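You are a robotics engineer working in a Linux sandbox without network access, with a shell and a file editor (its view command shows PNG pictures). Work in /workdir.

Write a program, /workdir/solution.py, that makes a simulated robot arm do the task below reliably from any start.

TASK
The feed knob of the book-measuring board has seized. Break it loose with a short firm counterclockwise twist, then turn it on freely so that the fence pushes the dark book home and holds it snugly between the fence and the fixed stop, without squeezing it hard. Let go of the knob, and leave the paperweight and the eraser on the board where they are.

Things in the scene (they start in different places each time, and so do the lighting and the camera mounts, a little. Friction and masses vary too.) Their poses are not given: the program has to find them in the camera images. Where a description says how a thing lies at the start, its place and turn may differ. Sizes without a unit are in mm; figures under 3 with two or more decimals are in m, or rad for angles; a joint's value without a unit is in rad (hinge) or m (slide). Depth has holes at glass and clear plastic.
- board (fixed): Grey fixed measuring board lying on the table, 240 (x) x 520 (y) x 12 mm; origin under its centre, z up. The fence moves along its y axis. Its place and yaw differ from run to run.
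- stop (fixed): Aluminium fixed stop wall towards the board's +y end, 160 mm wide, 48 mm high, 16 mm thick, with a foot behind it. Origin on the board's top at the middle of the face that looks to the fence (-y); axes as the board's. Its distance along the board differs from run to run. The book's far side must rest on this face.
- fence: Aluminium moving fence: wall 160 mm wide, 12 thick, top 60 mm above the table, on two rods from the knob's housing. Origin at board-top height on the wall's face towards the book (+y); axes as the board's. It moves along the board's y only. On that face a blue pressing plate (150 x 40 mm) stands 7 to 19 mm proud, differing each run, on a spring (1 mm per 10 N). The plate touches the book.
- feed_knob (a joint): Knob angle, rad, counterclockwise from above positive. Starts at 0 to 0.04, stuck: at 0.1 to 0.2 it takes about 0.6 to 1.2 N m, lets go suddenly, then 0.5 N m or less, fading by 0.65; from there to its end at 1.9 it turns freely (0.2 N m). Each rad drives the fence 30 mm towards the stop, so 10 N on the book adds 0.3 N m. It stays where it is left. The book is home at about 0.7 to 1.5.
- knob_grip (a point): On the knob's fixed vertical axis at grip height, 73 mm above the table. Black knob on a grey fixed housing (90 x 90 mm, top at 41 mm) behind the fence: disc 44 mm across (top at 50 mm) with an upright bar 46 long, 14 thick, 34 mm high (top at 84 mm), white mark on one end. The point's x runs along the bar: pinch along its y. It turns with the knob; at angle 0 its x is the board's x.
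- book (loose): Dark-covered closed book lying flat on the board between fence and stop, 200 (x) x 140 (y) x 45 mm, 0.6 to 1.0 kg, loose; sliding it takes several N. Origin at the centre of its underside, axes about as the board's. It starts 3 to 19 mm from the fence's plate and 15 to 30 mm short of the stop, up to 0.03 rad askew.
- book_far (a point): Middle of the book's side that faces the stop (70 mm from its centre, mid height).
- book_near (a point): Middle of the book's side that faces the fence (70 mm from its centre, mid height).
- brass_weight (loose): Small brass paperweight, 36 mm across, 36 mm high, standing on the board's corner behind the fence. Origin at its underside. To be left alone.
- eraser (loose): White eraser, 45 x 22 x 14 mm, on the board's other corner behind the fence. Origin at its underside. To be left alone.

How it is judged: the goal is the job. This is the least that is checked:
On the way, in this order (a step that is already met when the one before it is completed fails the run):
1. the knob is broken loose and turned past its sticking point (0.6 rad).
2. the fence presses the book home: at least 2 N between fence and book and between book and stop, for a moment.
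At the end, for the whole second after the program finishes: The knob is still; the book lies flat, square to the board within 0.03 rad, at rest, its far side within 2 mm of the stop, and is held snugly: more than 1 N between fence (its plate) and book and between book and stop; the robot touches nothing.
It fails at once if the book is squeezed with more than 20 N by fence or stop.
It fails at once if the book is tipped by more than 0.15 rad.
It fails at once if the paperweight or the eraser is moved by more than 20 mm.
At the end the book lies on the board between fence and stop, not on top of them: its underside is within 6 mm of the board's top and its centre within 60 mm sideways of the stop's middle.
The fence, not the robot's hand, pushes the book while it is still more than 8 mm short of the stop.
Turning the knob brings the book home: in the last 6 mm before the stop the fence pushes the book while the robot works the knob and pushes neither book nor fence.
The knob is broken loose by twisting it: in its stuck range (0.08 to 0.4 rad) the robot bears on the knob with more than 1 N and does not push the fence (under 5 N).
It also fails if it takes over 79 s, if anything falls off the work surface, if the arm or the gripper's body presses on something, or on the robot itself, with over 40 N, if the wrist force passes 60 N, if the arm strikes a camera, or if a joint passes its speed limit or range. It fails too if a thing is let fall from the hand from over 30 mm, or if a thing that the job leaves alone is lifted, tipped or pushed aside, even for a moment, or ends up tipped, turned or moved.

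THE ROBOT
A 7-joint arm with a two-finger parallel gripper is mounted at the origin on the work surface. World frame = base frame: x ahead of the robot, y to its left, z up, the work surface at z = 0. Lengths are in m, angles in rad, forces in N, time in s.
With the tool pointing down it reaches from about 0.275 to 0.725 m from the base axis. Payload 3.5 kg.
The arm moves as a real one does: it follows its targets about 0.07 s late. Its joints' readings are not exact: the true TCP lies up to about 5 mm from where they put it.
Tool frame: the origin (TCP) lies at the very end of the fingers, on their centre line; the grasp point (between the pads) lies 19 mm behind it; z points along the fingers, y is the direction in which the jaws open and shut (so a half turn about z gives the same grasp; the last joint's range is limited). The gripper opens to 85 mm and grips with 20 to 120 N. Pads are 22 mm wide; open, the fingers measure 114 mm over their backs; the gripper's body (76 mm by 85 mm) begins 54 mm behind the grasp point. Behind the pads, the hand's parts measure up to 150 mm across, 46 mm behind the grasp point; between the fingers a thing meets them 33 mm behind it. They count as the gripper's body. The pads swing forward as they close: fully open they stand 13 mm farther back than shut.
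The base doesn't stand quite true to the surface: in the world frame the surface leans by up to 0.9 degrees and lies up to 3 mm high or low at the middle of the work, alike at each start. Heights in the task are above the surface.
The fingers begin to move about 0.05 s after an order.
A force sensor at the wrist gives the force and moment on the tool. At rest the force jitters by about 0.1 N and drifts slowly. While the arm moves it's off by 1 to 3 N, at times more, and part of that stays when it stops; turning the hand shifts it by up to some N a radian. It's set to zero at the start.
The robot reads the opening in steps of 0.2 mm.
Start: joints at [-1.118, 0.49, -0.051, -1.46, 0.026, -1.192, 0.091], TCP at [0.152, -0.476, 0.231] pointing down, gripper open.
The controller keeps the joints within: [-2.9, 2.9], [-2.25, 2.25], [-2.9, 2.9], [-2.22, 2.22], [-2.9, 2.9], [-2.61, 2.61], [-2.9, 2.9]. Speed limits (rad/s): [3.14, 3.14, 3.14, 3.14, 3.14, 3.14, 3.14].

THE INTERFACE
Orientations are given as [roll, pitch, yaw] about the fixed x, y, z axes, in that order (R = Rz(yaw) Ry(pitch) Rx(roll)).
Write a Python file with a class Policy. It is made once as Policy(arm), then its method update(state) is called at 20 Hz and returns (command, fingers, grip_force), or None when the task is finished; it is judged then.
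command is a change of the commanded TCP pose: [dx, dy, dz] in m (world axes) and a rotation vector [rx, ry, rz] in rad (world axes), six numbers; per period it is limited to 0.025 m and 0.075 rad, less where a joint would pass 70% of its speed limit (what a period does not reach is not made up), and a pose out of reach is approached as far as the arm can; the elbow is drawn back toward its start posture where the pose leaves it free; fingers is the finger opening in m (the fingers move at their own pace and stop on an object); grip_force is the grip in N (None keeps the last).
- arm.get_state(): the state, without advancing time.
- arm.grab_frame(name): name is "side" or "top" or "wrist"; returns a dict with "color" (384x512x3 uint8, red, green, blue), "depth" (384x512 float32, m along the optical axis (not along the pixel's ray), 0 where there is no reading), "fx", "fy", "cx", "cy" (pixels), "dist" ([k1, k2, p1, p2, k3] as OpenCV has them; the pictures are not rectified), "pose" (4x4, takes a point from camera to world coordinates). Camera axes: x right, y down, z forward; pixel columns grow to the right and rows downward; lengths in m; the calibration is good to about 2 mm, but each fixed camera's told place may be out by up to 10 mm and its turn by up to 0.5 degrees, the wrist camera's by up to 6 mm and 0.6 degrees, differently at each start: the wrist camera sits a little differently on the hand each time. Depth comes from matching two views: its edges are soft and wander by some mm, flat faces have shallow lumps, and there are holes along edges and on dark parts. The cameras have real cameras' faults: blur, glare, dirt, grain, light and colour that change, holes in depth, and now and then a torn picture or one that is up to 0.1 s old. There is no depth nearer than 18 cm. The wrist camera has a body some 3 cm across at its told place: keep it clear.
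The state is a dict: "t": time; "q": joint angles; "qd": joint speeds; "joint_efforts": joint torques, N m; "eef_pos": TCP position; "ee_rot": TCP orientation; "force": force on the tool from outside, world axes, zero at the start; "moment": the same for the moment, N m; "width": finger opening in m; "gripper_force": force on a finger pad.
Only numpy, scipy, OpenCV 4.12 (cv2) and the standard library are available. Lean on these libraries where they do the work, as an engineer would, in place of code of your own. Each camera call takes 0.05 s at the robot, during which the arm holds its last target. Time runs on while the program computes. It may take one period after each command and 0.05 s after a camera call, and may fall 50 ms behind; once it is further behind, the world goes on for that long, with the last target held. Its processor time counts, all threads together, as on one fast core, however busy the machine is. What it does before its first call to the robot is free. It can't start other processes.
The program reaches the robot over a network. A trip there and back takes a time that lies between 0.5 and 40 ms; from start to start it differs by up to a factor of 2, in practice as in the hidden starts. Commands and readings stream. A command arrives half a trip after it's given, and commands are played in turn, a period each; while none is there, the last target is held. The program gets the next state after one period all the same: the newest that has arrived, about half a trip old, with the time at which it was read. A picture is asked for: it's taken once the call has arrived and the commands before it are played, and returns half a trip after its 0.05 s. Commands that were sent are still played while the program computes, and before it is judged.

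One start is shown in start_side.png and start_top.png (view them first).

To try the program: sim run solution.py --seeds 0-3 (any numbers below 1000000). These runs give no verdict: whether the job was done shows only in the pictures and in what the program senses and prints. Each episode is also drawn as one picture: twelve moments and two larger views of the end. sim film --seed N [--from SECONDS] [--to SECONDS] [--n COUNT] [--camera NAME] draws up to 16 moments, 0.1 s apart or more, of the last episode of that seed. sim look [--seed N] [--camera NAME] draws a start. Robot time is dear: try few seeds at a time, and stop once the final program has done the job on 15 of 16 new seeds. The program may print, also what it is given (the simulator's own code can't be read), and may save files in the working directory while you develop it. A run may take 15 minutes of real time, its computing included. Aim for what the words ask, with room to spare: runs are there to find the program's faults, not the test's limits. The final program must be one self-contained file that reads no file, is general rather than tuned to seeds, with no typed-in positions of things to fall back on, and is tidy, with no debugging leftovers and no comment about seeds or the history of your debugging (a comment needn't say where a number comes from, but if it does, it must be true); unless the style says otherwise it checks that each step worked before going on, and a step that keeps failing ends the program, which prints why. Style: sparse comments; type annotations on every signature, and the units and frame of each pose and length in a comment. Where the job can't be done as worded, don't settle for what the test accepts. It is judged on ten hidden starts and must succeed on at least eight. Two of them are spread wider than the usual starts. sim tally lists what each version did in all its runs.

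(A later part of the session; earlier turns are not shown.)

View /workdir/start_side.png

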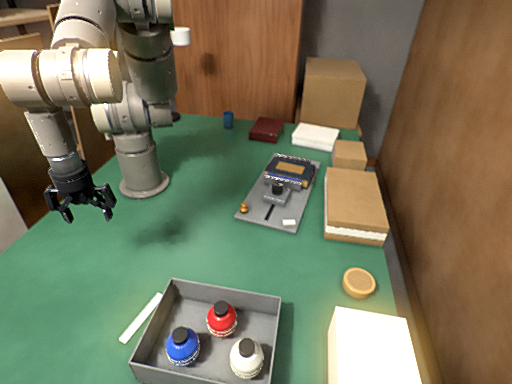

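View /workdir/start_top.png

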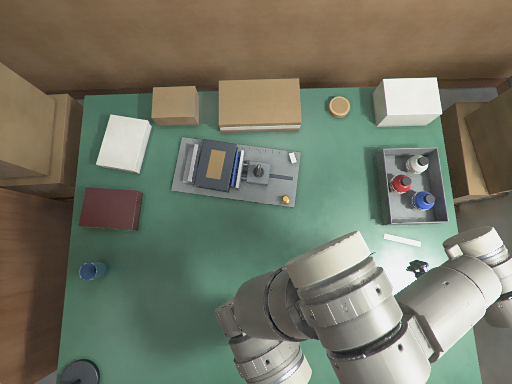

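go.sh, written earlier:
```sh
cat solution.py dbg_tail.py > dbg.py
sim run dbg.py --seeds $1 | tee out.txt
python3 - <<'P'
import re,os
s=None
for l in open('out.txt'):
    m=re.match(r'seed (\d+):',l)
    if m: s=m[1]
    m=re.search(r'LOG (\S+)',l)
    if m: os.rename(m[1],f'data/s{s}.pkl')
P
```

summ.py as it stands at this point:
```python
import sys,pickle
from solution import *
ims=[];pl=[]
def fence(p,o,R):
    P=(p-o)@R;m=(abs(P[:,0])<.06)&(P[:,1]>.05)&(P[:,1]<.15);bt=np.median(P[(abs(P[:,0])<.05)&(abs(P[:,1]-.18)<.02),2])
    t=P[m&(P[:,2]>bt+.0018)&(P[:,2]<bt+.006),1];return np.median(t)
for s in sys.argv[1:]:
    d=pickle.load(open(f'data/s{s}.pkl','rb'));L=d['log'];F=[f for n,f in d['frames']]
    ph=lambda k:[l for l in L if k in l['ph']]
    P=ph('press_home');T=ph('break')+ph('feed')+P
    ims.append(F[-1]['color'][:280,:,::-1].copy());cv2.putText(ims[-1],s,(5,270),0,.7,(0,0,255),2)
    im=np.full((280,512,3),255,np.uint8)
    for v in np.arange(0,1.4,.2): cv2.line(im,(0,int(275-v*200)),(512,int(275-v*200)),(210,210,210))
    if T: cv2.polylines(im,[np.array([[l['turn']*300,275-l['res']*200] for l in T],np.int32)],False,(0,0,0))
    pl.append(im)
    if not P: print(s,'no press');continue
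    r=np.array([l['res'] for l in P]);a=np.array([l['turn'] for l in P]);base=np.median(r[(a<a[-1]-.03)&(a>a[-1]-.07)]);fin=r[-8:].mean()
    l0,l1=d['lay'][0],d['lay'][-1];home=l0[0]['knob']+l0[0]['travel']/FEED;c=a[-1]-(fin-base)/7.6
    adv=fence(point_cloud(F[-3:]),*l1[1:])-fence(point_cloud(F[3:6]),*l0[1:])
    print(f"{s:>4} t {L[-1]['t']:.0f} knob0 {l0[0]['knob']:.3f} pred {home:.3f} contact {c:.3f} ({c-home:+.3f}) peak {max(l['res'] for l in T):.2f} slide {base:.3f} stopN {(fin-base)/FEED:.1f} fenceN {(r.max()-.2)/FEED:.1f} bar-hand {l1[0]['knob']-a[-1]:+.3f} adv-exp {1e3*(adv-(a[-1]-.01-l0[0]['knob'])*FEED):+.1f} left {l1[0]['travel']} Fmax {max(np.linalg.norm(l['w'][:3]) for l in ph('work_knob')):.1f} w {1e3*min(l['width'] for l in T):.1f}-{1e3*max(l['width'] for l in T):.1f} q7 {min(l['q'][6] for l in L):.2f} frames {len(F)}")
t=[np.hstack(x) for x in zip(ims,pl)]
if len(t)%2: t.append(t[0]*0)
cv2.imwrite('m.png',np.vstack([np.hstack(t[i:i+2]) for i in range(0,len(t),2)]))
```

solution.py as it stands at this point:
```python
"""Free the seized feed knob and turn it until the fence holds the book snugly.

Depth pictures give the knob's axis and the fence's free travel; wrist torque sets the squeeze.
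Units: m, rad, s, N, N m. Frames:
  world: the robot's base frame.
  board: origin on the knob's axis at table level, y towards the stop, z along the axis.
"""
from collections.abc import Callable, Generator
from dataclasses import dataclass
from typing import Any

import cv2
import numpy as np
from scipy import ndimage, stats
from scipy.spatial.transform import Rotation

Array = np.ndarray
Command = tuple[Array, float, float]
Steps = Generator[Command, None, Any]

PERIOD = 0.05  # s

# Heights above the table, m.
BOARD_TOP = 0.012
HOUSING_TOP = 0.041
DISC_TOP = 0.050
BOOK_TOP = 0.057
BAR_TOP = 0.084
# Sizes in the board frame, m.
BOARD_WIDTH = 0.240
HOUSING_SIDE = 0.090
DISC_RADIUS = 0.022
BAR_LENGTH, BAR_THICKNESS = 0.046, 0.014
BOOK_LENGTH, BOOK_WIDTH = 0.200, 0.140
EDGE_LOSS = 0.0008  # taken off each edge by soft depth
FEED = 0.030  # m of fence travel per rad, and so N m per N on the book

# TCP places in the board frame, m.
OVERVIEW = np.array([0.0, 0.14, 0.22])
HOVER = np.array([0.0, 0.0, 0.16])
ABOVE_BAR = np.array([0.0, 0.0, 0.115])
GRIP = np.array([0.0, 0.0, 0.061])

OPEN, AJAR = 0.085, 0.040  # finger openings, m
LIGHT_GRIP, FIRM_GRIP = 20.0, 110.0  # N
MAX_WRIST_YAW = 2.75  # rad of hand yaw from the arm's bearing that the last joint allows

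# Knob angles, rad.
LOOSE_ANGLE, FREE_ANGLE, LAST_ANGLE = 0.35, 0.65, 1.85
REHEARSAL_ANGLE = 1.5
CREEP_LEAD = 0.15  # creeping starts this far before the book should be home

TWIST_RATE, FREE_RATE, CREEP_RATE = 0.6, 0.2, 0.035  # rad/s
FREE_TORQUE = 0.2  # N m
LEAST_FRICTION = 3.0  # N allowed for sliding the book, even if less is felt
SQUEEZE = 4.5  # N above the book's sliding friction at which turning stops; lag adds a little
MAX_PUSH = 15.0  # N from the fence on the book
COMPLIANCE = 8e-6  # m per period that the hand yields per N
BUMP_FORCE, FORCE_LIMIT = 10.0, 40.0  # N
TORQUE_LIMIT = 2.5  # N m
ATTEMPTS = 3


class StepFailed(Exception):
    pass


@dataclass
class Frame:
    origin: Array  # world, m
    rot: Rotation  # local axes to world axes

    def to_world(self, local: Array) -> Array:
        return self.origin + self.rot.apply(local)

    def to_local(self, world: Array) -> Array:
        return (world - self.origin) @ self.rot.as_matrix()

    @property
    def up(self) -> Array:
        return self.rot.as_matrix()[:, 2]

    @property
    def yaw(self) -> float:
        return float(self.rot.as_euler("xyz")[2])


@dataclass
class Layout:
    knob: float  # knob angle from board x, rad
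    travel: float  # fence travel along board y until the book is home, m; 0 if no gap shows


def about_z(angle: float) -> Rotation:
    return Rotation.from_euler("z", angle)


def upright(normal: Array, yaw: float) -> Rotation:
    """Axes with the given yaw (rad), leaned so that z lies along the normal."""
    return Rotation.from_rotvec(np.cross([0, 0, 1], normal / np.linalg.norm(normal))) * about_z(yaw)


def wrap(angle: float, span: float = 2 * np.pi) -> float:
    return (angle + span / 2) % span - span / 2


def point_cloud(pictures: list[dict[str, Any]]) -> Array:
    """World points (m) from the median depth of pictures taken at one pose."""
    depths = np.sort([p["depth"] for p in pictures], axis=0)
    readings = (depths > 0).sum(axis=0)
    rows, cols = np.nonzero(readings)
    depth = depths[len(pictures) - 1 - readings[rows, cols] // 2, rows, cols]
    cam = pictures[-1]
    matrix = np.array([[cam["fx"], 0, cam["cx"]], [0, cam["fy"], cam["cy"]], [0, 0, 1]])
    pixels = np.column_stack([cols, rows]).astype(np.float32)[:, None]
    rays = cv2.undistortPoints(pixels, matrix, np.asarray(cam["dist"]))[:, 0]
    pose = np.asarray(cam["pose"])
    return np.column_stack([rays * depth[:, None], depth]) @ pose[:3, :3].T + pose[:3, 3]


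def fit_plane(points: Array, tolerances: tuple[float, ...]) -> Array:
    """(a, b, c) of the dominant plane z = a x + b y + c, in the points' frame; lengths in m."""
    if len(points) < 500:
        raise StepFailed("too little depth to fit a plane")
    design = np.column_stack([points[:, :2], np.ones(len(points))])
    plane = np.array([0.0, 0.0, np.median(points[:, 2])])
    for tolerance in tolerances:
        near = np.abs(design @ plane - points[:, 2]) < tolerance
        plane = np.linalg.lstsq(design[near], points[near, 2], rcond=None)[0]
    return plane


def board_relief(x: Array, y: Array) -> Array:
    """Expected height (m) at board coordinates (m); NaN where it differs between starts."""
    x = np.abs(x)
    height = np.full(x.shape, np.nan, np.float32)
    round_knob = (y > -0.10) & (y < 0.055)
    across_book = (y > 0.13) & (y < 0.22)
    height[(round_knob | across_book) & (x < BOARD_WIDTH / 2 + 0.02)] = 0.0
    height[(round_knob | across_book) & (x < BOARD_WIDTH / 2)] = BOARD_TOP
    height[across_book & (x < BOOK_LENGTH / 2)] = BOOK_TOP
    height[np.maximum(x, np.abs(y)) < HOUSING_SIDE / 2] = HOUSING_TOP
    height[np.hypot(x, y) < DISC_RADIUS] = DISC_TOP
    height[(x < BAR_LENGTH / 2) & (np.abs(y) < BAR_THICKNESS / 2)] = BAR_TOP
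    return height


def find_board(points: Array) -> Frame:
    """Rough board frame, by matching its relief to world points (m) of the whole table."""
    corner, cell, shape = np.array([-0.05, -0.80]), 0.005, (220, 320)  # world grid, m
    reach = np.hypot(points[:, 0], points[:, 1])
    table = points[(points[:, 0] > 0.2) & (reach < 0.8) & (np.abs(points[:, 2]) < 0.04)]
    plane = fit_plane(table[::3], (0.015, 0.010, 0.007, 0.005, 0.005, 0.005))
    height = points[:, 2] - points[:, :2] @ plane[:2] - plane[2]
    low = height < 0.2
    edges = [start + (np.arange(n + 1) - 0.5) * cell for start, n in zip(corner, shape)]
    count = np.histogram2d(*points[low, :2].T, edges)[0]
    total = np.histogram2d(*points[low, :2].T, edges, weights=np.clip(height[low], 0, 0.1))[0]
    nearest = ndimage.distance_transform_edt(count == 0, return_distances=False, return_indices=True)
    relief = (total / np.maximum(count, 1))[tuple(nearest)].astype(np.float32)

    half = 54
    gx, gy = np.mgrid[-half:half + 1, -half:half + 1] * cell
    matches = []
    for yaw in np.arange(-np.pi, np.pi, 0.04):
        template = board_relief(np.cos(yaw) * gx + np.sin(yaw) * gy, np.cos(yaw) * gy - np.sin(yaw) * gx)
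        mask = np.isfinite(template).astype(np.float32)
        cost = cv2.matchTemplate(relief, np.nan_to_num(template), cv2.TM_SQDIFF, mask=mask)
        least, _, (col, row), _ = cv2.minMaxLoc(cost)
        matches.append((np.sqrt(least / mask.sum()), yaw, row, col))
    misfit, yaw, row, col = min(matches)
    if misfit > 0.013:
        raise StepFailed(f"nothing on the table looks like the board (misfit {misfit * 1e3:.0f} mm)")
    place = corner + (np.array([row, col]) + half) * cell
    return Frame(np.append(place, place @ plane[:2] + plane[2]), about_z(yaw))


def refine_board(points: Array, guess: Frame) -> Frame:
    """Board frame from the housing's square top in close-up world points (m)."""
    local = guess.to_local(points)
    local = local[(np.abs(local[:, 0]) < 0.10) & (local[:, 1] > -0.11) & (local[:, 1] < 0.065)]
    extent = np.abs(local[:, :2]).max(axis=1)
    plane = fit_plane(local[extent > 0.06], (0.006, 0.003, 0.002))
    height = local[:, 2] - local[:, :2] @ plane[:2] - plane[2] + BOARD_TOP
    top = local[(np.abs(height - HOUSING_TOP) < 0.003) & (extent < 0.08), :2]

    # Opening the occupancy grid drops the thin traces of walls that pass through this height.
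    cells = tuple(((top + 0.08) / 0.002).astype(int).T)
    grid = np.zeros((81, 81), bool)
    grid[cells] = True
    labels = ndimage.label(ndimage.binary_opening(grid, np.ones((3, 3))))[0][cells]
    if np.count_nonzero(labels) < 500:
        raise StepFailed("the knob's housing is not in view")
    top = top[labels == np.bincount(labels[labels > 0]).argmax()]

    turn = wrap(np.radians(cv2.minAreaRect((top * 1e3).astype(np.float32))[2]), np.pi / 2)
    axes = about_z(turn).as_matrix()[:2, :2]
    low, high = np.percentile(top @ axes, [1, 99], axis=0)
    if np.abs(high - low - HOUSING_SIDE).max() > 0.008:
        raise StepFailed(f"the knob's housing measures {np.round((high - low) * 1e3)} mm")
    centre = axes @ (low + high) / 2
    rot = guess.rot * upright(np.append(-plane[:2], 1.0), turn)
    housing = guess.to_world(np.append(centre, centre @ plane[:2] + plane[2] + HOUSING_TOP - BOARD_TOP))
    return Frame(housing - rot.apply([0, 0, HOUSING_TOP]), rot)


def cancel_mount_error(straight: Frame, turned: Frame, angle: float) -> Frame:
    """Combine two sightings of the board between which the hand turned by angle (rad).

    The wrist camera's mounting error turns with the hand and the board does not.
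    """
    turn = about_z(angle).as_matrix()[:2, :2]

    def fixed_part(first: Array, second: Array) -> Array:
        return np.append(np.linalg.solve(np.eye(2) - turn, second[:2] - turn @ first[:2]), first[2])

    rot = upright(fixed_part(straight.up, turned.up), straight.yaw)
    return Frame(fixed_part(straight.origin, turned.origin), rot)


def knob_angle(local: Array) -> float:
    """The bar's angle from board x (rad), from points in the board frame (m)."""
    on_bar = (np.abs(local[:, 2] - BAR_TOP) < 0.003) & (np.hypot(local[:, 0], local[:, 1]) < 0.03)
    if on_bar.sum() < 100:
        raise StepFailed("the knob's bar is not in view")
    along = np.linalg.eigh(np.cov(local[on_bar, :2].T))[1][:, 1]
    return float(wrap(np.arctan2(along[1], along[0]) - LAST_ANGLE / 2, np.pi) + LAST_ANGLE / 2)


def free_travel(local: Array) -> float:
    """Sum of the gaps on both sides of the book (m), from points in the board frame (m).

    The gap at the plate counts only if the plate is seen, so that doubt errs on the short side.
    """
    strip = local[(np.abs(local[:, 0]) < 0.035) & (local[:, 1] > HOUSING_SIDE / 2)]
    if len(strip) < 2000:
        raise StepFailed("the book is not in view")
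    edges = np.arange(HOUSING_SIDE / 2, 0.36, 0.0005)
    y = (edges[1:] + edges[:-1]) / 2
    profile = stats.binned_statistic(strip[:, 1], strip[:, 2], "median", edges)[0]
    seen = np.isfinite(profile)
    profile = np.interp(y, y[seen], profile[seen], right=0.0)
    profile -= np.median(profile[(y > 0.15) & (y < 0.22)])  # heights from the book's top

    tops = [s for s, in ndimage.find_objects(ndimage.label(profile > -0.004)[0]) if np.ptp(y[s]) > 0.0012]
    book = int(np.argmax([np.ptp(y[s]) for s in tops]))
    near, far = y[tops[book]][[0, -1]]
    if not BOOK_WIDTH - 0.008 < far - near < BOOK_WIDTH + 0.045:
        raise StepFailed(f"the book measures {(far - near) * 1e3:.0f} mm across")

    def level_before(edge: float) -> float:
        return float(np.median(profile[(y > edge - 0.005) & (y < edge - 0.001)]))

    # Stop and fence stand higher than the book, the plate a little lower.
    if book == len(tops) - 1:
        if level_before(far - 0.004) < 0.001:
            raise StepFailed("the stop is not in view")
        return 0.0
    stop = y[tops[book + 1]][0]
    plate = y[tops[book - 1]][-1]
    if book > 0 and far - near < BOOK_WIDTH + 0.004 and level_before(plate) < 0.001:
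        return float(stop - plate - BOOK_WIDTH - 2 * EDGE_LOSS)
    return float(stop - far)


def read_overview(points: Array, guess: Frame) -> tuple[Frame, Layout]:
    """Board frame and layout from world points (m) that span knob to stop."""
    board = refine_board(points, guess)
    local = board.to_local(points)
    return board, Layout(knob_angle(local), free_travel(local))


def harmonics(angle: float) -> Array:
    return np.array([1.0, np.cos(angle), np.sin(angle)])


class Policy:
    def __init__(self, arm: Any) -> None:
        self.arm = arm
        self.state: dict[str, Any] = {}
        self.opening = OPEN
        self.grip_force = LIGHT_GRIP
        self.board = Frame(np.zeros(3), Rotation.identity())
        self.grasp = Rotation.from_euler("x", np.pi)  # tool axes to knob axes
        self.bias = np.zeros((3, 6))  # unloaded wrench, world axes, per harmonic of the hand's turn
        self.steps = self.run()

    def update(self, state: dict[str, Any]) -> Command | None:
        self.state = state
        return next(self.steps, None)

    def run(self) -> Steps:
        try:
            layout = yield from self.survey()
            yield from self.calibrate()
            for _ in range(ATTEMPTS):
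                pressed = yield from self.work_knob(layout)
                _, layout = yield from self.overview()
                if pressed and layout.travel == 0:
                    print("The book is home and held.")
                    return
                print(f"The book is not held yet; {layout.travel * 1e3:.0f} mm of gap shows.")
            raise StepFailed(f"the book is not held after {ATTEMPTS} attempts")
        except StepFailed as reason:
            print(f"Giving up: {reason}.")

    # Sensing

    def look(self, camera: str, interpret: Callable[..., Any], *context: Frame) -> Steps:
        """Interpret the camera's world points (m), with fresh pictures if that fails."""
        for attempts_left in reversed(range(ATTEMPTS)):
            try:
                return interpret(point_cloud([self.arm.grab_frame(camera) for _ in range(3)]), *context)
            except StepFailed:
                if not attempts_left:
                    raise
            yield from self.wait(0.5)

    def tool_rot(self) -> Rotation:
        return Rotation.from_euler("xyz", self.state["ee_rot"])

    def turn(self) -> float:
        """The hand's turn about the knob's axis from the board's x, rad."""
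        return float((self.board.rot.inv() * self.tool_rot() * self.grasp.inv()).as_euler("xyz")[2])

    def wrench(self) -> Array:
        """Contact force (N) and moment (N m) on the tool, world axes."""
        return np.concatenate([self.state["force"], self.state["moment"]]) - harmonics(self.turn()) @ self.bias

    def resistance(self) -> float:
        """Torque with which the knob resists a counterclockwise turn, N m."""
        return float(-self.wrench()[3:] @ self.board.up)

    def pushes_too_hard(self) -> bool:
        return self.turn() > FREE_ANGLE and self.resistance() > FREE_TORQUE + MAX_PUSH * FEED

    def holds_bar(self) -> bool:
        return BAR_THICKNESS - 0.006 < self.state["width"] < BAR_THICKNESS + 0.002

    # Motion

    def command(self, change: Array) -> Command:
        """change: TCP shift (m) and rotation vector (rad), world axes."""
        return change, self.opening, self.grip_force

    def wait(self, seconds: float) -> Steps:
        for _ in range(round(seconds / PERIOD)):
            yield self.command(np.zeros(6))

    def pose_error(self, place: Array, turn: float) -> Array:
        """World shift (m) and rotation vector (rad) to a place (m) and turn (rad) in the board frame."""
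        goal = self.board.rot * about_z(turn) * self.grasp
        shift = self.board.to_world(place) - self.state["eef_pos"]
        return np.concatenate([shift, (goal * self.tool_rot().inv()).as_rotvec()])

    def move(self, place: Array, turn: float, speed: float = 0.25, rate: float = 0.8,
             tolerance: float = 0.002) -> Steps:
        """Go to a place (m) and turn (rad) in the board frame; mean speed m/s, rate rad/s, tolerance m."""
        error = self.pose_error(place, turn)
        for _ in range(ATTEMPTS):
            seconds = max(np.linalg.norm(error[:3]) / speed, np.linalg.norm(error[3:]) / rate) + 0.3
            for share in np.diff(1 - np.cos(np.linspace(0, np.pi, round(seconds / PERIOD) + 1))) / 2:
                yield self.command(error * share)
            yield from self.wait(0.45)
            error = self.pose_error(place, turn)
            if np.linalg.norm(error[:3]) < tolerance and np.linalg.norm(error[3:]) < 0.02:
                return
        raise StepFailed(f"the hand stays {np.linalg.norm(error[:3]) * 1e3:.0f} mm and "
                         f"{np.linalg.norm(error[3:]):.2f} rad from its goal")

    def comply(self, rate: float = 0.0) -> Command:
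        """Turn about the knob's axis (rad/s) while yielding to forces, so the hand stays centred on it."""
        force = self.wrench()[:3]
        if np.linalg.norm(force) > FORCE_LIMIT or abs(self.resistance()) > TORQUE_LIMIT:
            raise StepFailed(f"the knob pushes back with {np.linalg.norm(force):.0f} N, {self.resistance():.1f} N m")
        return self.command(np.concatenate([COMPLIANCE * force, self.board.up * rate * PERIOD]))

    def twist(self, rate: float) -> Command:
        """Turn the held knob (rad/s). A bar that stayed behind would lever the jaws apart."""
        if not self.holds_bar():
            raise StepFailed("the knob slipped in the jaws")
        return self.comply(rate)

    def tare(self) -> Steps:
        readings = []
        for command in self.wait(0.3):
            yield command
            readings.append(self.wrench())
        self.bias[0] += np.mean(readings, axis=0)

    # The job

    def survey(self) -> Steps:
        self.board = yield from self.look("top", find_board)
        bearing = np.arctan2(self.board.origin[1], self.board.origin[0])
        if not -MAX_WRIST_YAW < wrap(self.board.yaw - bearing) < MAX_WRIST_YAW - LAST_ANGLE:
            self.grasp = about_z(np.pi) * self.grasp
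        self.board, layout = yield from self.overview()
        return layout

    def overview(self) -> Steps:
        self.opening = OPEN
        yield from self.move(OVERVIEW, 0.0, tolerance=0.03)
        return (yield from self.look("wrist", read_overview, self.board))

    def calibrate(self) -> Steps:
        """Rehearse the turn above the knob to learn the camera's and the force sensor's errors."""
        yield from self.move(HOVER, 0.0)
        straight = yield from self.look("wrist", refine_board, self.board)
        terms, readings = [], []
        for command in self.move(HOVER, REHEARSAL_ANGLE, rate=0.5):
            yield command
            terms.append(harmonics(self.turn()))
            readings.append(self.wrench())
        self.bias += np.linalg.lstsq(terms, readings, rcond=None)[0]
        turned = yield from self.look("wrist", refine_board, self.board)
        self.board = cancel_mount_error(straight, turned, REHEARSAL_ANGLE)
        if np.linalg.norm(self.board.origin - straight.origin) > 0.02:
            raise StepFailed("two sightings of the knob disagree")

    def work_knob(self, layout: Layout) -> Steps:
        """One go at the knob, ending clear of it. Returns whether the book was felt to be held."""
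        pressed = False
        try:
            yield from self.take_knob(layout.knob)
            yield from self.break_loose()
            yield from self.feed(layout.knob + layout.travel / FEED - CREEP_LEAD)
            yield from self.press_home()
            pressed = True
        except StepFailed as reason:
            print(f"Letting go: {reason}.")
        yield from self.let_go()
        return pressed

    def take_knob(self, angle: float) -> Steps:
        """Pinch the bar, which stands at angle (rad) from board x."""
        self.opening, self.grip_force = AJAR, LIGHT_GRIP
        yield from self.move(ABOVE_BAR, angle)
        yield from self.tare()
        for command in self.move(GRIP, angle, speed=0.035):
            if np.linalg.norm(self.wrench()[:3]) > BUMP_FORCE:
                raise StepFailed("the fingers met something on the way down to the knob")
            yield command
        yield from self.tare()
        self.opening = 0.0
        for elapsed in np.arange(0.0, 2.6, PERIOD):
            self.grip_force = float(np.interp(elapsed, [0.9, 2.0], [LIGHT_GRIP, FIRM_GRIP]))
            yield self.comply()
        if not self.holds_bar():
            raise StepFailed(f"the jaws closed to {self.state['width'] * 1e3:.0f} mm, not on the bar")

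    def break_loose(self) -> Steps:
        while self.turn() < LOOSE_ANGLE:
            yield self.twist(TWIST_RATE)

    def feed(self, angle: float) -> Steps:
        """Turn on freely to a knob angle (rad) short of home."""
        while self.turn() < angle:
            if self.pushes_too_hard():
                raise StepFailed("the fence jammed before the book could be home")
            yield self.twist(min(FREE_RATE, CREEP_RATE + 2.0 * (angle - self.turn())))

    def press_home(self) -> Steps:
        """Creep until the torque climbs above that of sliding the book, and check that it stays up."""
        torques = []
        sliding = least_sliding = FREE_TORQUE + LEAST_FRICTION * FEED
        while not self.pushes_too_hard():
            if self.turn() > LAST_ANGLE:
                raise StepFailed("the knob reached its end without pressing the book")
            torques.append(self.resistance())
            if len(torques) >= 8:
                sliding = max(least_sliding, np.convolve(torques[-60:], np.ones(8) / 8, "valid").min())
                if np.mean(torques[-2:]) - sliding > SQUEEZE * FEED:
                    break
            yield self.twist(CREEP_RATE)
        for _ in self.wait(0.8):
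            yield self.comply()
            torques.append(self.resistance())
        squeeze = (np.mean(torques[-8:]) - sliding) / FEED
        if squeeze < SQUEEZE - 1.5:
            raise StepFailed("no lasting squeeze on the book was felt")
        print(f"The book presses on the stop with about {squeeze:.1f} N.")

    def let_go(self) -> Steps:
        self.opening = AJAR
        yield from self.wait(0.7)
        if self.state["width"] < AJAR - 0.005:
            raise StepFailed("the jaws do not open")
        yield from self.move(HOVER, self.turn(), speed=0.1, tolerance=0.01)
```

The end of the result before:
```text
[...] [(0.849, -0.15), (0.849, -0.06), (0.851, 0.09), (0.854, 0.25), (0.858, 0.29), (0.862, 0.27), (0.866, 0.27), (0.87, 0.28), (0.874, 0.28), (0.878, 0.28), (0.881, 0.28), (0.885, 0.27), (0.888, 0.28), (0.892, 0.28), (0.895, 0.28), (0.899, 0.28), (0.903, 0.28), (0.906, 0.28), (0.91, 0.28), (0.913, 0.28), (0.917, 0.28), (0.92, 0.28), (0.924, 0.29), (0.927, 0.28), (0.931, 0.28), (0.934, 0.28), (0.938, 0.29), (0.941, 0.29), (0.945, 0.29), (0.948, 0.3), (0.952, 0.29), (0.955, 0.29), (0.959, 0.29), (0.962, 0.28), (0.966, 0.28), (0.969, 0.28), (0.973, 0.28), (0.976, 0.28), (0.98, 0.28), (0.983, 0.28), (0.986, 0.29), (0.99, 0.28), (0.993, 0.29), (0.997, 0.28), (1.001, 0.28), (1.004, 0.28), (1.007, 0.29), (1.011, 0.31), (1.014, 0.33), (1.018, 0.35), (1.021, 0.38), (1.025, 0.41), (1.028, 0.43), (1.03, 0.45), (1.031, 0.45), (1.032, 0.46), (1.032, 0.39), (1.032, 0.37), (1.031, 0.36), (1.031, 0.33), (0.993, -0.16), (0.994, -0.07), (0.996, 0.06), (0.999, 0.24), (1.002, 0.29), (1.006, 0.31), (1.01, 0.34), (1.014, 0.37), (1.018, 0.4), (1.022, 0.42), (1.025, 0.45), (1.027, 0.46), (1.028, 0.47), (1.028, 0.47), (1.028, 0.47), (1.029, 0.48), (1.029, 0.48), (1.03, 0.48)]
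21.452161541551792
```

```bash
cd /workdir; python3 - <<'E'
s=open('solution.py').read()
def rep(a,b):
    global s
    assert s.count(a)==1,a;s=s.replace(a,b)
i=s.index("    def press_home");j=s.index("    def let_go")
s=s[:i]+'''    def press_home(self) -> Steps:
        """Creep until the torque climbs above that of sliding the book.

        Torque tells the squeeze only while the knob turns; at rest its friction bears the load.
        """
        torques, squeeze = [], 0.0
        while squeeze < SQUEEZE:
            if self.turn() > LAST_ANGLE:
                raise StepFailed("the knob reached its end without pressing the book")
            yield self.twist(CREEP_RATE)
            torques.append(self.resistance())
            if len(torques) >= 8:
                lowest = np.convolve(torques[-60:], np.ones(8) / 8, "valid").min()
                sliding = max(lowest, FREE_TORQUE + LEAST_FRICTION * FEED)
                squeeze = (np.median(torques[-5:]) - sliding) / FEED
        for _ in self.wait(0.6):
            yield self.comply()

'''+s[j:]
rep("SQUEEZE = 4.5  # N above the book's sliding friction at which turning stops; lag adds a little","SQUEEZE = 4.0  # N above the book's sliding friction at which turning stops; lag adds 1 to 2 N")
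rep('''            if self.pushes_too_hard():
                raise StepFailed("the fence jammed before the book could be home")
''','')
rep('''    def pushes_too_hard(self) -> bool:
        return self.turn() > FREE_ANGLE and self.resistance() > FREE_TORQUE + MAX_PUSH * FEED

''','')
rep('''            raise StepFailed("the knob slipped in the jaws")
''','''            raise StepFailed("the knob slipped in the jaws")
        if self.turn() > FREE_ANGLE and self.resistance() > FREE_TORQUE + MAX_PUSH * FEED:
            raise StepFailed("the fence pushes too hard")
''')
open('solution.py','w').write(s)
import pickle,numpy as np
np.set_printoptions(precision=1,suppress=True)
L=pickle.load(open('/workdir/data/s5.pkl','rb'))['log']
for l in L:
    if 'take_knob' in l['ph'] and np.linalg.norm(l['w'][:3])>5: print(round(l['t'],2),l['ph'],l['w'][:3],round(l['width']*1e3,1),round(l['gripper_force']),l['cmd'][2])
E
sed -i 's/fin=r\[-8:\].mean()/fin=np.sort(r)[-3:].mean()/' summ.py
```

```text
16.07 run/work_knob/take_knob [-2.7  1.6  9.3] 13.8 25 20.0
31.07 run/work_knob/take_knob [-7.8  5.6 19.2] 13.7 26 20.0
31.12 run/work_knob/take_knob [-2.3  0.2  9.6] 13.7 24 20.0
49.25 run/work_knob/take_knob [-4.1  3.2 17.5] 13.8 24 20.0
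49.3 run/work_knob/take_knob [-2.4 -0.1  4.9] 13.7 21 20.0
64.17 take_knob [-7.5  4.1 18.5] 13.7 25 20.0
64.22 take_knob [-2.6  0.4 10.1] 13.7 24 20.0
```

```bash
cd /workdir; python3 - <<'E'
s=open('solution.py').read()
a='''        self.opening = 0.0
        for elapsed in np.arange(0.0, 2.6, PERIOD):
            self.grip_force = float(np.interp(elapsed, [0.9, 2.0], [LIGHT_GRIP, FIRM_GRIP]))
'''
assert a in s
s=s.replace(a,'''        for elapsed in np.arange(0.0, 3.2, PERIOD):
            self.opening = float(np.interp(elapsed, [0.0, 1.6], [AJAR, 0.0]))
            self.grip_force = float(np.interp(elapsed, [1.7, 2.7], [LIGHT_GRIP, FIRM_GRIP]))
''')
open('solution.py','w').write(s)
E
bash go.sh 100-103 | grep -v -e LOG -e drawn; python3 summ.py 100 101 102 103; cat solution.py
```

View /workdir/m.png

```text
seed 100: ran (34.14 s, 0.72 s of it while the program computed)
  peaks (forces smoothed over 0.04 s; joint_speed as a share of its limit): {'wrist_N': 12.22, 'joint_speed': 0.39}
  printed:
    The book is home and held.
seed 101: ran (35.58 s, 0.69 s of it while the program computed)
  peaks (forces smoothed over 0.04 s; joint_speed as a share of its limit): {'wrist_N': 11.59, 'joint_speed': 0.38}
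  printed:
    The book is home and held.
seed 102: ran (34.23 s, 0.62 s of it while the program computed)
  peaks (forces smoothed over 0.04 s; joint_speed as a share of its limit): {'wrist_N': 12.49, 'joint_speed': 0.38}
  printed:
    The book is home and held.
seed 103: ran (32.94 s, 0.73 s of it while the program computed)
  peaks (forces smoothed over 0.04 s; joint_speed as a share of its limit): {'wrist_N': 9.66, 'joint_speed': 0.36}
  printed:
    The book is home and held.
4 run
 100 t 33 knob0 0.035 pred 1.331 contact 1.313 (-0.018) peak 0.76 slide 0.297 stopN 5.8 fenceN 9.1 bar-hand -0.022 adv-exp -0.6 left 0.0 Fmax 12.6 w 11.7-11.7 q7 -1.49 frames 15
 101 t 34 knob0 0.023 pred 1.336 contact 1.354 (+0.018) peak 0.88 slide 0.313 stopN 5.6 fenceN 9.4 bar-hand -0.010 adv-exp -1.0 left 0.0 Fmax 12.4 w 11.5-11.7 q7 -1.64 frames 15
 102 t 33 knob0 0.035 pred 1.299 contact 1.276 (-0.023) peak 0.66 slide 0.285 stopN 6.3 fenceN 9.2 bar-hand -0.001 adv-exp -0.4 left 0.0 Fmax 13.0 w 12.2-12.2 q7 -1.48 frames 15
 103 t 31 knob0 0.029 pred 1.059 contact 1.039 (-0.020) peak 0.78 slide 0.273 stopN 6.2 fenceN 8.6 bar-hand -0.013 adv-exp -0.2 left 0.0 Fmax 11.4 w 11.9-11.9 q7 -1.78 frames 15
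"""Free the seized feed knob and turn it until the fence holds the book snugly.

Depth pictures give the knob's axis and the fence's free travel; wrist torque sets the squeeze.
Units: m, rad, s, N, N m. Frames:
  world: the robot's base frame.
  board: origin on the knob's axis at table level, y towards the stop, z along the axis.
"""
from collections.abc import Callable, Generator
from dataclasses import dataclass
from typing import Any

import cv2
import numpy as np
from scipy import ndimage, stats
from scipy.spatial.transform import Rotation

Array = np.ndarray
Command = tuple[Array, float, float]
Steps = Generator[Command, None, Any]

PERIOD = 0.05  # s

# Heights above the table, m.
BOARD_TOP = 0.012
HOUSING_TOP = 0.041
DISC_TOP = 0.050
BOOK_TOP = 0.057
BAR_TOP = 0.084
# Sizes in the board frame, m.
BOARD_WIDTH = 0.240
HOUSING_SIDE = 0.090
DISC_RADIUS = 0.022
BAR_LENGTH, BAR_THICKNESS = 0.046, 0.014
BOOK_LENGTH, BOOK_WIDTH = 0.200, 0.140
EDGE_LOSS = 0.0008  # taken off each edge by soft depth
FEED = 0.030  # m of fence travel per rad, and so N m per N on the book

# TCP places in the board frame, m.
OVERVIEW = np.array([0.0, 0.14, 0.22])
HOVER = np.array([0.0, 0.0, 0.16])
ABOVE_BAR = np.array([0.0, 0.0, 0.115])
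GRIP = np.array([0.0, 0.0, 0.061])

OPEN, AJAR = 0.085, 0.040  # finger openings, m
LIGHT_GRIP, FIRM_GRIP = 20.0, 110.0  # N
MAX_WRIST_YAW = 2.75  # rad of hand yaw from the arm's bearing that the last joint allows

# Knob angles, rad.
LOOSE_ANGLE, FREE_ANGLE, LAST_ANGLE = 0.35, 0.65, 1.85
REHEARSAL_ANGLE = 1.5
CREEP_LEAD = 0.15  # creeping starts this far before the book should be home

TWIST_RATE, FREE_RATE, CREEP_RATE = 0.6, 0.2, 0.035  # rad/s
FREE_TORQUE = 0.2  # N m
LEAST_FRICTION = 3.0  # N allowed for sliding the book, even if less is felt
SQUEEZE = 4.0  # N above the book's sliding friction at which turning stops; lag adds 1 to 2 N
MAX_PUSH = 15.0  # N from the fence on the book
COMPLIANCE = 8e-6  # m per period that the hand yields per N
BUMP_FORCE, FORCE_LIMIT = 10.0, 40.0  # N
TORQUE_LIMIT = 2.5  # N m
ATTEMPTS = 3


class StepFailed(Exception):
    pass


@dataclass
class Frame:
    origin: Array  # world, m
    rot: Rotation  # local axes to world axes

    def to_world(self, local: Array) -> Array:
        return self.origin + self.rot.apply(local)

    def to_local(self, world: Array) -> Array:
        return (world - self.origin) @ self.rot.as_matrix()

    @property
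    def up(self) -> Array:
        return self.rot.as_matrix()[:, 2]

    @property
    def yaw(self) -> float:
        return float(self.rot.as_euler("xyz")[2])


@dataclass
class Layout:
    knob: float  # knob angle from board x, rad
    travel: float  # fence travel along board y until the book is home, m; 0 if no gap shows


def about_z(angle: float) -> Rotation:
    return Rotation.from_euler("z", angle)


def upright(normal: Array, yaw: float) -> Rotation:
    """Axes with the given yaw (rad), leaned so that z lies along the normal."""
    return Rotation.from_rotvec(np.cross([0, 0, 1], normal / np.linalg.norm(normal))) * about_z(yaw)


def wrap(angle: float, span: float = 2 * np.pi) -> float:
    return (angle + span / 2) % span - span / 2


def point_cloud(pictures: list[dict[str, Any]]) -> Array:
    """World points (m) from the median depth of pictures taken at one pose."""
    depths = np.sort([p["depth"] for p in pictures], axis=0)
    readings = (depths > 0).sum(axis=0)
    rows, cols = np.nonzero(readings)
    depth = depths[len(pictures) - 1 - readings[rows, cols] // 2, rows, cols]
    cam = pictures[-1]
    matrix = np.array([[cam["fx"], 0, cam["cx"]], [0, cam["fy"], cam["cy"]], [0, 0, 1]])
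    pixels = np.column_stack([cols, rows]).astype(np.float32)[:, None]
    rays = cv2.undistortPoints(pixels, matrix, np.asarray(cam["dist"]))[:, 0]
    pose = np.asarray(cam["pose"])
    return np.column_stack([rays * depth[:, None], depth]) @ pose[:3, :3].T + pose[:3, 3]


def fit_plane(points: Array, tolerances: tuple[float, ...]) -> Array:
    """(a, b, c) of the dominant plane z = a x + b y + c, in the points' frame; lengths in m."""
    if len(points) < 500:
        raise StepFailed("too little depth to fit a plane")
    design = np.column_stack([points[:, :2], np.ones(len(points))])
    plane = np.array([0.0, 0.0, np.median(points[:, 2])])
    for tolerance in tolerances:
        near = np.abs(design @ plane - points[:, 2]) < tolerance
        plane = np.linalg.lstsq(design[near], points[near, 2], rcond=None)[0]
    return plane


def board_relief(x: Array, y: Array) -> Array:
    """Expected height (m) at board coordinates (m); NaN where it differs between starts."""
    x = np.abs(x)
    height = np.full(x.shape, np.nan, np.float32)
    round_knob = (y > -0.10) & (y < 0.055)
    across_book = (y > 0.13) & (y < 0.22)
    height[(round_knob | across_book) & (x < BOARD_WIDTH / 2 + 0.02)] = 0.0
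    height[(round_knob | across_book) & (x < BOARD_WIDTH / 2)] = BOARD_TOP
    height[across_book & (x < BOOK_LENGTH / 2)] = BOOK_TOP
    height[np.maximum(x, np.abs(y)) < HOUSING_SIDE / 2] = HOUSING_TOP
    height[np.hypot(x, y) < DISC_RADIUS] = DISC_TOP
    height[(x < BAR_LENGTH / 2) & (np.abs(y) < BAR_THICKNESS / 2)] = BAR_TOP
    return height


def find_board(points: Array) -> Frame:
    """Rough board frame, by matching its relief to world points (m) of the whole table."""
    corner, cell, shape = np.array([-0.05, -0.80]), 0.005, (220, 320)  # world grid, m
    reach = np.hypot(points[:, 0], points[:, 1])
    table = points[(points[:, 0] > 0.2) & (reach < 0.8) & (np.abs(points[:, 2]) < 0.04)]
    plane = fit_plane(table[::3], (0.015, 0.010, 0.007, 0.005, 0.005, 0.005))
    height = points[:, 2] - points[:, :2] @ plane[:2] - plane[2]
    low = height < 0.2
    edges = [start + (np.arange(n + 1) - 0.5) * cell for start, n in zip(corner, shape)]
    count = np.histogram2d(*points[low, :2].T, edges)[0]
    total = np.histogram2d(*points[low, :2].T, edges, weights=np.clip(height[low], 0, 0.1))[0]
    nearest = ndimage.distance_transform_edt(count == 0, return_distances=False, return_indices=True)
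    relief = (total / np.maximum(count, 1))[tuple(nearest)].astype(np.float32)

    half = 54
    gx, gy = np.mgrid[-half:half + 1, -half:half + 1] * cell
    matches = []
    for yaw in np.arange(-np.pi, np.pi, 0.04):
        template = board_relief(np.cos(yaw) * gx + np.sin(yaw) * gy, np.cos(yaw) * gy - np.sin(yaw) * gx)
        mask = np.isfinite(template).astype(np.float32)
        cost = cv2.matchTemplate(relief, np.nan_to_num(template), cv2.TM_SQDIFF, mask=mask)
        least, _, (col, row), _ = cv2.minMaxLoc(cost)
        matches.append((np.sqrt(least / mask.sum()), yaw, row, col))
    misfit, yaw, row, col = min(matches)
    if misfit > 0.013:
        raise StepFailed(f"nothing on the table looks like the board (misfit {misfit * 1e3:.0f} mm)")
    place = corner + (np.array([row, col]) + half) * cell
    return Frame(np.append(place, place @ plane[:2] + plane[2]), about_z(yaw))


def refine_board(points: Array, guess: Frame) -> Frame:
    """Board frame from the housing's square top in close-up world points (m)."""
    local = guess.to_local(points)
    local = local[(np.abs(local[:, 0]) < 0.10) & (local[:, 1] > -0.11) & (local[:, 1] < 0.065)]
    extent = np.abs(local[:, :2]).max(axis=1)
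    plane = fit_plane(local[extent > 0.06], (0.006, 0.003, 0.002))
    height = local[:, 2] - local[:, :2] @ plane[:2] - plane[2] + BOARD_TOP
    top = local[(np.abs(height - HOUSING_TOP) < 0.003) & (extent < 0.08), :2]

    # Opening the occupancy grid drops the thin traces of walls that pass through this height.
    cells = tuple(((top + 0.08) / 0.002).astype(int).T)
    grid = np.zeros((81, 81), bool)
    grid[cells] = True
    labels = ndimage.label(ndimage.binary_opening(grid, np.ones((3, 3))))[0][cells]
    if np.count_nonzero(labels) < 500:
        raise StepFailed("the knob's housing is not in view")
    top = top[labels == np.bincount(labels[labels > 0]).argmax()]

    turn = wrap(np.radians(cv2.minAreaRect((top * 1e3).astype(np.float32))[2]), np.pi / 2)
    axes = about_z(turn).as_matrix()[:2, :2]
    low, high = np.percentile(top @ axes, [1, 99], axis=0)
    if np.abs(high - low - HOUSING_SIDE).max() > 0.008:
        raise StepFailed(f"the knob's housing measures {np.round((high - low) * 1e3)} mm")
    centre = axes @ (low + high) / 2
    rot = guess.rot * upright(np.append(-plane[:2], 1.0), turn)
    housing = guess.to_world(np.append(centre, centre @ plane[:2] + plane[2] + HOUSING_TOP - BOARD_TOP))
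    return Frame(housing - rot.apply([0, 0, HOUSING_TOP]), rot)


def cancel_mount_error(straight: Frame, turned: Frame, angle: float) -> Frame:
    """Combine two sightings of the board between which the hand turned by angle (rad).

    The wrist camera's mounting error turns with the hand and the board does not.
    """
    turn = about_z(angle).as_matrix()[:2, :2]

    def fixed_part(first: Array, second: Array) -> Array:
        return np.append(np.linalg.solve(np.eye(2) - turn, second[:2] - turn @ first[:2]), first[2])

    rot = upright(fixed_part(straight.up, turned.up), straight.yaw)
    return Frame(fixed_part(straight.origin, turned.origin), rot)


def knob_angle(local: Array) -> float:
    """The bar's angle from board x (rad), from points in the board frame (m)."""
    on_bar = (np.abs(local[:, 2] - BAR_TOP) < 0.003) & (np.hypot(local[:, 0], local[:, 1]) < 0.03)
    if on_bar.sum() < 100:
        raise StepFailed("the knob's bar is not in view")
    along = np.linalg.eigh(np.cov(local[on_bar, :2].T))[1][:, 1]
    return float(wrap(np.arctan2(along[1], along[0]) - LAST_ANGLE / 2, np.pi) + LAST_ANGLE / 2)


def free_travel(local: Array) -> float:
    """Sum of the gaps on both sides of the book (m), from points in the board frame (m).

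    The gap at the plate counts only if the plate is seen, so that doubt errs on the short side.
    """
    strip = local[(np.abs(local[:, 0]) < 0.035) & (local[:, 1] > HOUSING_SIDE / 2)]
    if len(strip) < 2000:
        raise StepFailed("the book is not in view")
    edges = np.arange(HOUSING_SIDE / 2, 0.36, 0.0005)
    y = (edges[1:] + edges[:-1]) / 2
    profile = stats.binned_statistic(strip[:, 1], strip[:, 2], "median", edges)[0]
    seen = np.isfinite(profile)
    profile = np.interp(y, y[seen], profile[seen], right=0.0)
    profile -= np.median(profile[(y > 0.15) & (y < 0.22)])  # heights from the book's top

    tops = [s for s, in ndimage.find_objects(ndimage.label(profile > -0.004)[0]) if np.ptp(y[s]) > 0.0012]
    book = int(np.argmax([np.ptp(y[s]) for s in tops]))
    near, far = y[tops[book]][[0, -1]]
    if not BOOK_WIDTH - 0.008 < far - near < BOOK_WIDTH + 0.045:
        raise StepFailed(f"the book measures {(far - near) * 1e3:.0f} mm across")

    def level_before(edge: float) -> float:
        return float(np.median(profile[(y > edge - 0.005) & (y < edge - 0.001)]))

    # Stop and fence stand higher than the book, the plate a little lower.
    if book == len(tops) - 1:
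        if level_before(far - 0.004) < 0.001:
            raise StepFailed("the stop is not in view")
        return 0.0
    stop = y[tops[book + 1]][0]
    plate = y[tops[book - 1]][-1]
    if book > 0 and far - near < BOOK_WIDTH + 0.004 and level_before(plate) < 0.001:
        return float(stop - plate - BOOK_WIDTH - 2 * EDGE_LOSS)
    return float(stop - far)


def read_overview(points: Array, guess: Frame) -> tuple[Frame, Layout]:
    """Board frame and layout from world points (m) that span knob to stop."""
    board = refine_board(points, guess)
    local = board.to_local(points)
    return board, Layout(knob_angle(local), free_travel(local))


def harmonics(angle: float) -> Array:
    return np.array([1.0, np.cos(angle), np.sin(angle)])


class Policy:
    def __init__(self, arm: Any) -> None:
        self.arm = arm
        self.state: dict[str, Any] = {}
        self.opening = OPEN
        self.grip_force = LIGHT_GRIP
        self.board = Frame(np.zeros(3), Rotation.identity())
        self.grasp = Rotation.from_euler("x", np.pi)  # tool axes to knob axes
        self.bias = np.zeros((3, 6))  # unloaded wrench, world axes, per harmonic of the hand's turn
        self.steps = self.run()

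    def update(self, state: dict[str, Any]) -> Command | None:
        self.state = state
        return next(self.steps, None)

    def run(self) -> Steps:
        try:
            layout = yield from self.survey()
            yield from self.calibrate()
            for _ in range(ATTEMPTS):
                pressed = yield from self.work_knob(layout)
                _, layout = yield from self.overview()
                if pressed and layout.travel == 0:
                    print("The book is home and held.")
                    return
                print(f"The book is not held yet; {layout.travel * 1e3:.0f} mm of gap shows.")
            raise StepFailed(f"the book is not held after {ATTEMPTS} attempts")
        except StepFailed as reason:
            print(f"Giving up: {reason}.")

    # Sensing

    def look(self, camera: str, interpret: Callable[..., Any], *context: Frame) -> Steps:
        """Interpret the camera's world points (m), with fresh pictures if that fails."""
        for attempts_left in reversed(range(ATTEMPTS)):
            try:
                return interpret(point_cloud([self.arm.grab_frame(camera) for _ in range(3)]), *context)
            except StepFailed:
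                if not attempts_left:
                    raise
            yield from self.wait(0.5)

    def tool_rot(self) -> Rotation:
        return Rotation.from_euler("xyz", self.state["ee_rot"])

    def turn(self) -> float:
        """The hand's turn about the knob's axis from the board's x, rad."""
        return float((self.board.rot.inv() * self.tool_rot() * self.grasp.inv()).as_euler("xyz")[2])

    def wrench(self) -> Array:
        """Contact force (N) and moment (N m) on the tool, world axes."""
        return np.concatenate([self.state["force"], self.state["moment"]]) - harmonics(self.turn()) @ self.bias

    def resistance(self) -> float:
        """Torque with which the knob resists a counterclockwise turn, N m."""
        return float(-self.wrench()[3:] @ self.board.up)

    def holds_bar(self) -> bool:
        return BAR_THICKNESS - 0.006 < self.state["width"] < BAR_THICKNESS + 0.002

    # Motion

    def command(self, change: Array) -> Command:
        """change: TCP shift (m) and rotation vector (rad), world axes."""
        return change, self.opening, self.grip_force

    def wait(self, seconds: float) -> Steps:
        for _ in range(round(seconds / PERIOD)):
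            yield self.command(np.zeros(6))

    def pose_error(self, place: Array, turn: float) -> Array:
        """World shift (m) and rotation vector (rad) to a place (m) and turn (rad) in the board frame."""
        goal = self.board.rot * about_z(turn) * self.grasp
        shift = self.board.to_world(place) - self.state["eef_pos"]
        return np.concatenate([shift, (goal * self.tool_rot().inv()).as_rotvec()])

    def move(self, place: Array, turn: float, speed: float = 0.25, rate: float = 0.8,
             tolerance: float = 0.002) -> Steps:
        """Go to a place (m) and turn (rad) in the board frame; mean speed m/s, rate rad/s, tolerance m."""
        error = self.pose_error(place, turn)
        for _ in range(ATTEMPTS):
            seconds = max(np.linalg.norm(error[:3]) / speed, np.linalg.norm(error[3:]) / rate) + 0.3
            for share in np.diff(1 - np.cos(np.linspace(0, np.pi, round(seconds / PERIOD) + 1))) / 2:
                yield self.command(error * share)
            yield from self.wait(0.45)
            error = self.pose_error(place, turn)
            if np.linalg.norm(error[:3]) < tolerance and np.linalg.norm(error[3:]) < 0.02:
                return
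        raise StepFailed(f"the hand stays {np.linalg.norm(error[:3]) * 1e3:.0f} mm and "
                         f"{np.linalg.norm(error[3:]):.2f} rad from its goal")

    def comply(self, rate: float = 0.0) -> Command:
        """Turn about the knob's axis (rad/s) while yielding to forces, so the hand stays centred on it."""
        force = self.wrench()[:3]
        if np.linalg.norm(force) > FORCE_LIMIT or abs(self.resistance()) > TORQUE_LIMIT:
            raise StepFailed(f"the knob pushes back with {np.linalg.norm(force):.0f} N, {self.resistance():.1f} N m")
        return self.command(np.concatenate([COMPLIANCE * force, self.board.up * rate * PERIOD]))

    def twist(self, rate: float) -> Command:
        """Turn the held knob (rad/s). A bar that stayed behind would lever the jaws apart."""
        if not self.holds_bar():
            raise StepFailed("the knob slipped in the jaws")
        if self.turn() > FREE_ANGLE and self.resistance() > FREE_TORQUE + MAX_PUSH * FEED:
            raise StepFailed("the fence pushes too hard")
        return self.comply(rate)

    def tare(self) -> Steps:
        readings = []
        for command in self.wait(0.3):
            yield command
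            readings.append(self.wrench())
        self.bias[0] += np.mean(readings, axis=0)

    # The job

    def survey(self) -> Steps:
        self.board = yield from self.look("top", find_board)
        bearing = np.arctan2(self.board.origin[1], self.board.origin[0])
        if not -MAX_WRIST_YAW < wrap(self.board.yaw - bearing) < MAX_WRIST_YAW - LAST_ANGLE:
            self.grasp = about_z(np.pi) * self.grasp
        self.board, layout = yield from self.overview()
        return layout

    def overview(self) -> Steps:
        self.opening = OPEN
        yield from self.move(OVERVIEW, 0.0, tolerance=0.03)
        return (yield from self.look("wrist", read_overview, self.board))

    def calibrate(self) -> Steps:
        """Rehearse the turn above the knob to learn the camera's and the force sensor's errors."""
        yield from self.move(HOVER, 0.0)
        straight = yield from self.look("wrist", refine_board, self.board)
        terms, readings = [], []
        for command in self.move(HOVER, REHEARSAL_ANGLE, rate=0.5):
            yield command
            terms.append(harmonics(self.turn()))
            readings.append(self.wrench())
        self.bias += np.linalg.lstsq(terms, readings, rcond=None)[0]
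        turned = yield from self.look("wrist", refine_board, self.board)
        self.board = cancel_mount_error(straight, turned, REHEARSAL_ANGLE)
        if np.linalg.norm(self.board.origin - straight.origin) > 0.02:
            raise StepFailed("two sightings of the knob disagree")

    def work_knob(self, layout: Layout) -> Steps:
        """One go at the knob, ending clear of it. Returns whether the book was felt to be held."""
        pressed = False
        try:
            yield from self.take_knob(layout.knob)
            yield from self.break_loose()
            yield from self.feed(layout.knob + layout.travel / FEED - CREEP_LEAD)
            yield from self.press_home()
            pressed = True
        except StepFailed as reason:
            print(f"Letting go: {reason}.")
        yield from self.let_go()
        return pressed

    def take_knob(self, angle: float) -> Steps:
        """Pinch the bar, which stands at angle (rad) from board x."""
        self.opening, self.grip_force = AJAR, LIGHT_GRIP
        yield from self.move(ABOVE_BAR, angle)
        yield from self.tare()
        for command in self.move(GRIP, angle, speed=0.035):
            if np.linalg.norm(self.wrench()[:3]) > BUMP_FORCE:
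                raise StepFailed("the fingers met something on the way down to the knob")
            yield command
        yield from self.tare()
        for elapsed in np.arange(0.0, 3.2, PERIOD):
            self.opening = float(np.interp(elapsed, [0.0, 1.6], [AJAR, 0.0]))
            self.grip_force = float(np.interp(elapsed, [1.7, 2.7], [LIGHT_GRIP, FIRM_GRIP]))
            yield self.comply()
        if not self.holds_bar():
            raise StepFailed(f"the jaws closed to {self.state['width'] * 1e3:.0f} mm, not on the bar")

    def break_loose(self) -> Steps:
        while self.turn() < LOOSE_ANGLE:
            yield self.twist(TWIST_RATE)

    def feed(self, angle: float) -> Steps:
        """Turn on freely to a knob angle (rad) short of home."""
        while self.turn() < angle:
            yield self.twist(min(FREE_RATE, CREEP_RATE + 2.0 * (angle - self.turn())))

    def press_home(self) -> Steps:
        """Creep until the torque climbs above that of sliding the book.

        Torque tells the squeeze only while the knob turns; at rest its friction bears the load.
        """
        torques, squeeze = [], 0.0
        while squeeze < SQUEEZE:
            if self.turn() > LAST_ANGLE:
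                raise StepFailed("the knob reached its end without pressing the book")
            yield self.twist(CREEP_RATE)
            torques.append(self.resistance())
            if len(torques) >= 8:
                lowest = np.convolve(torques[-60:], np.ones(8) / 8, "valid").min()
                sliding = max(lowest, FREE_TORQUE + LEAST_FRICTION * FEED)
                squeeze = (np.median(torques[-5:]) - sliding) / FEED
        for _ in self.wait(0.6):
            yield self.comply()

    def let_go(self) -> Steps:
        self.opening = AJAR
        yield from self.wait(0.7)
        if self.state["width"] < AJAR - 0.005:
            raise StepFailed("the jaws do not open")
        yield from self.move(HOVER, self.turn(), speed=0.1, tolerance=0.01)
```

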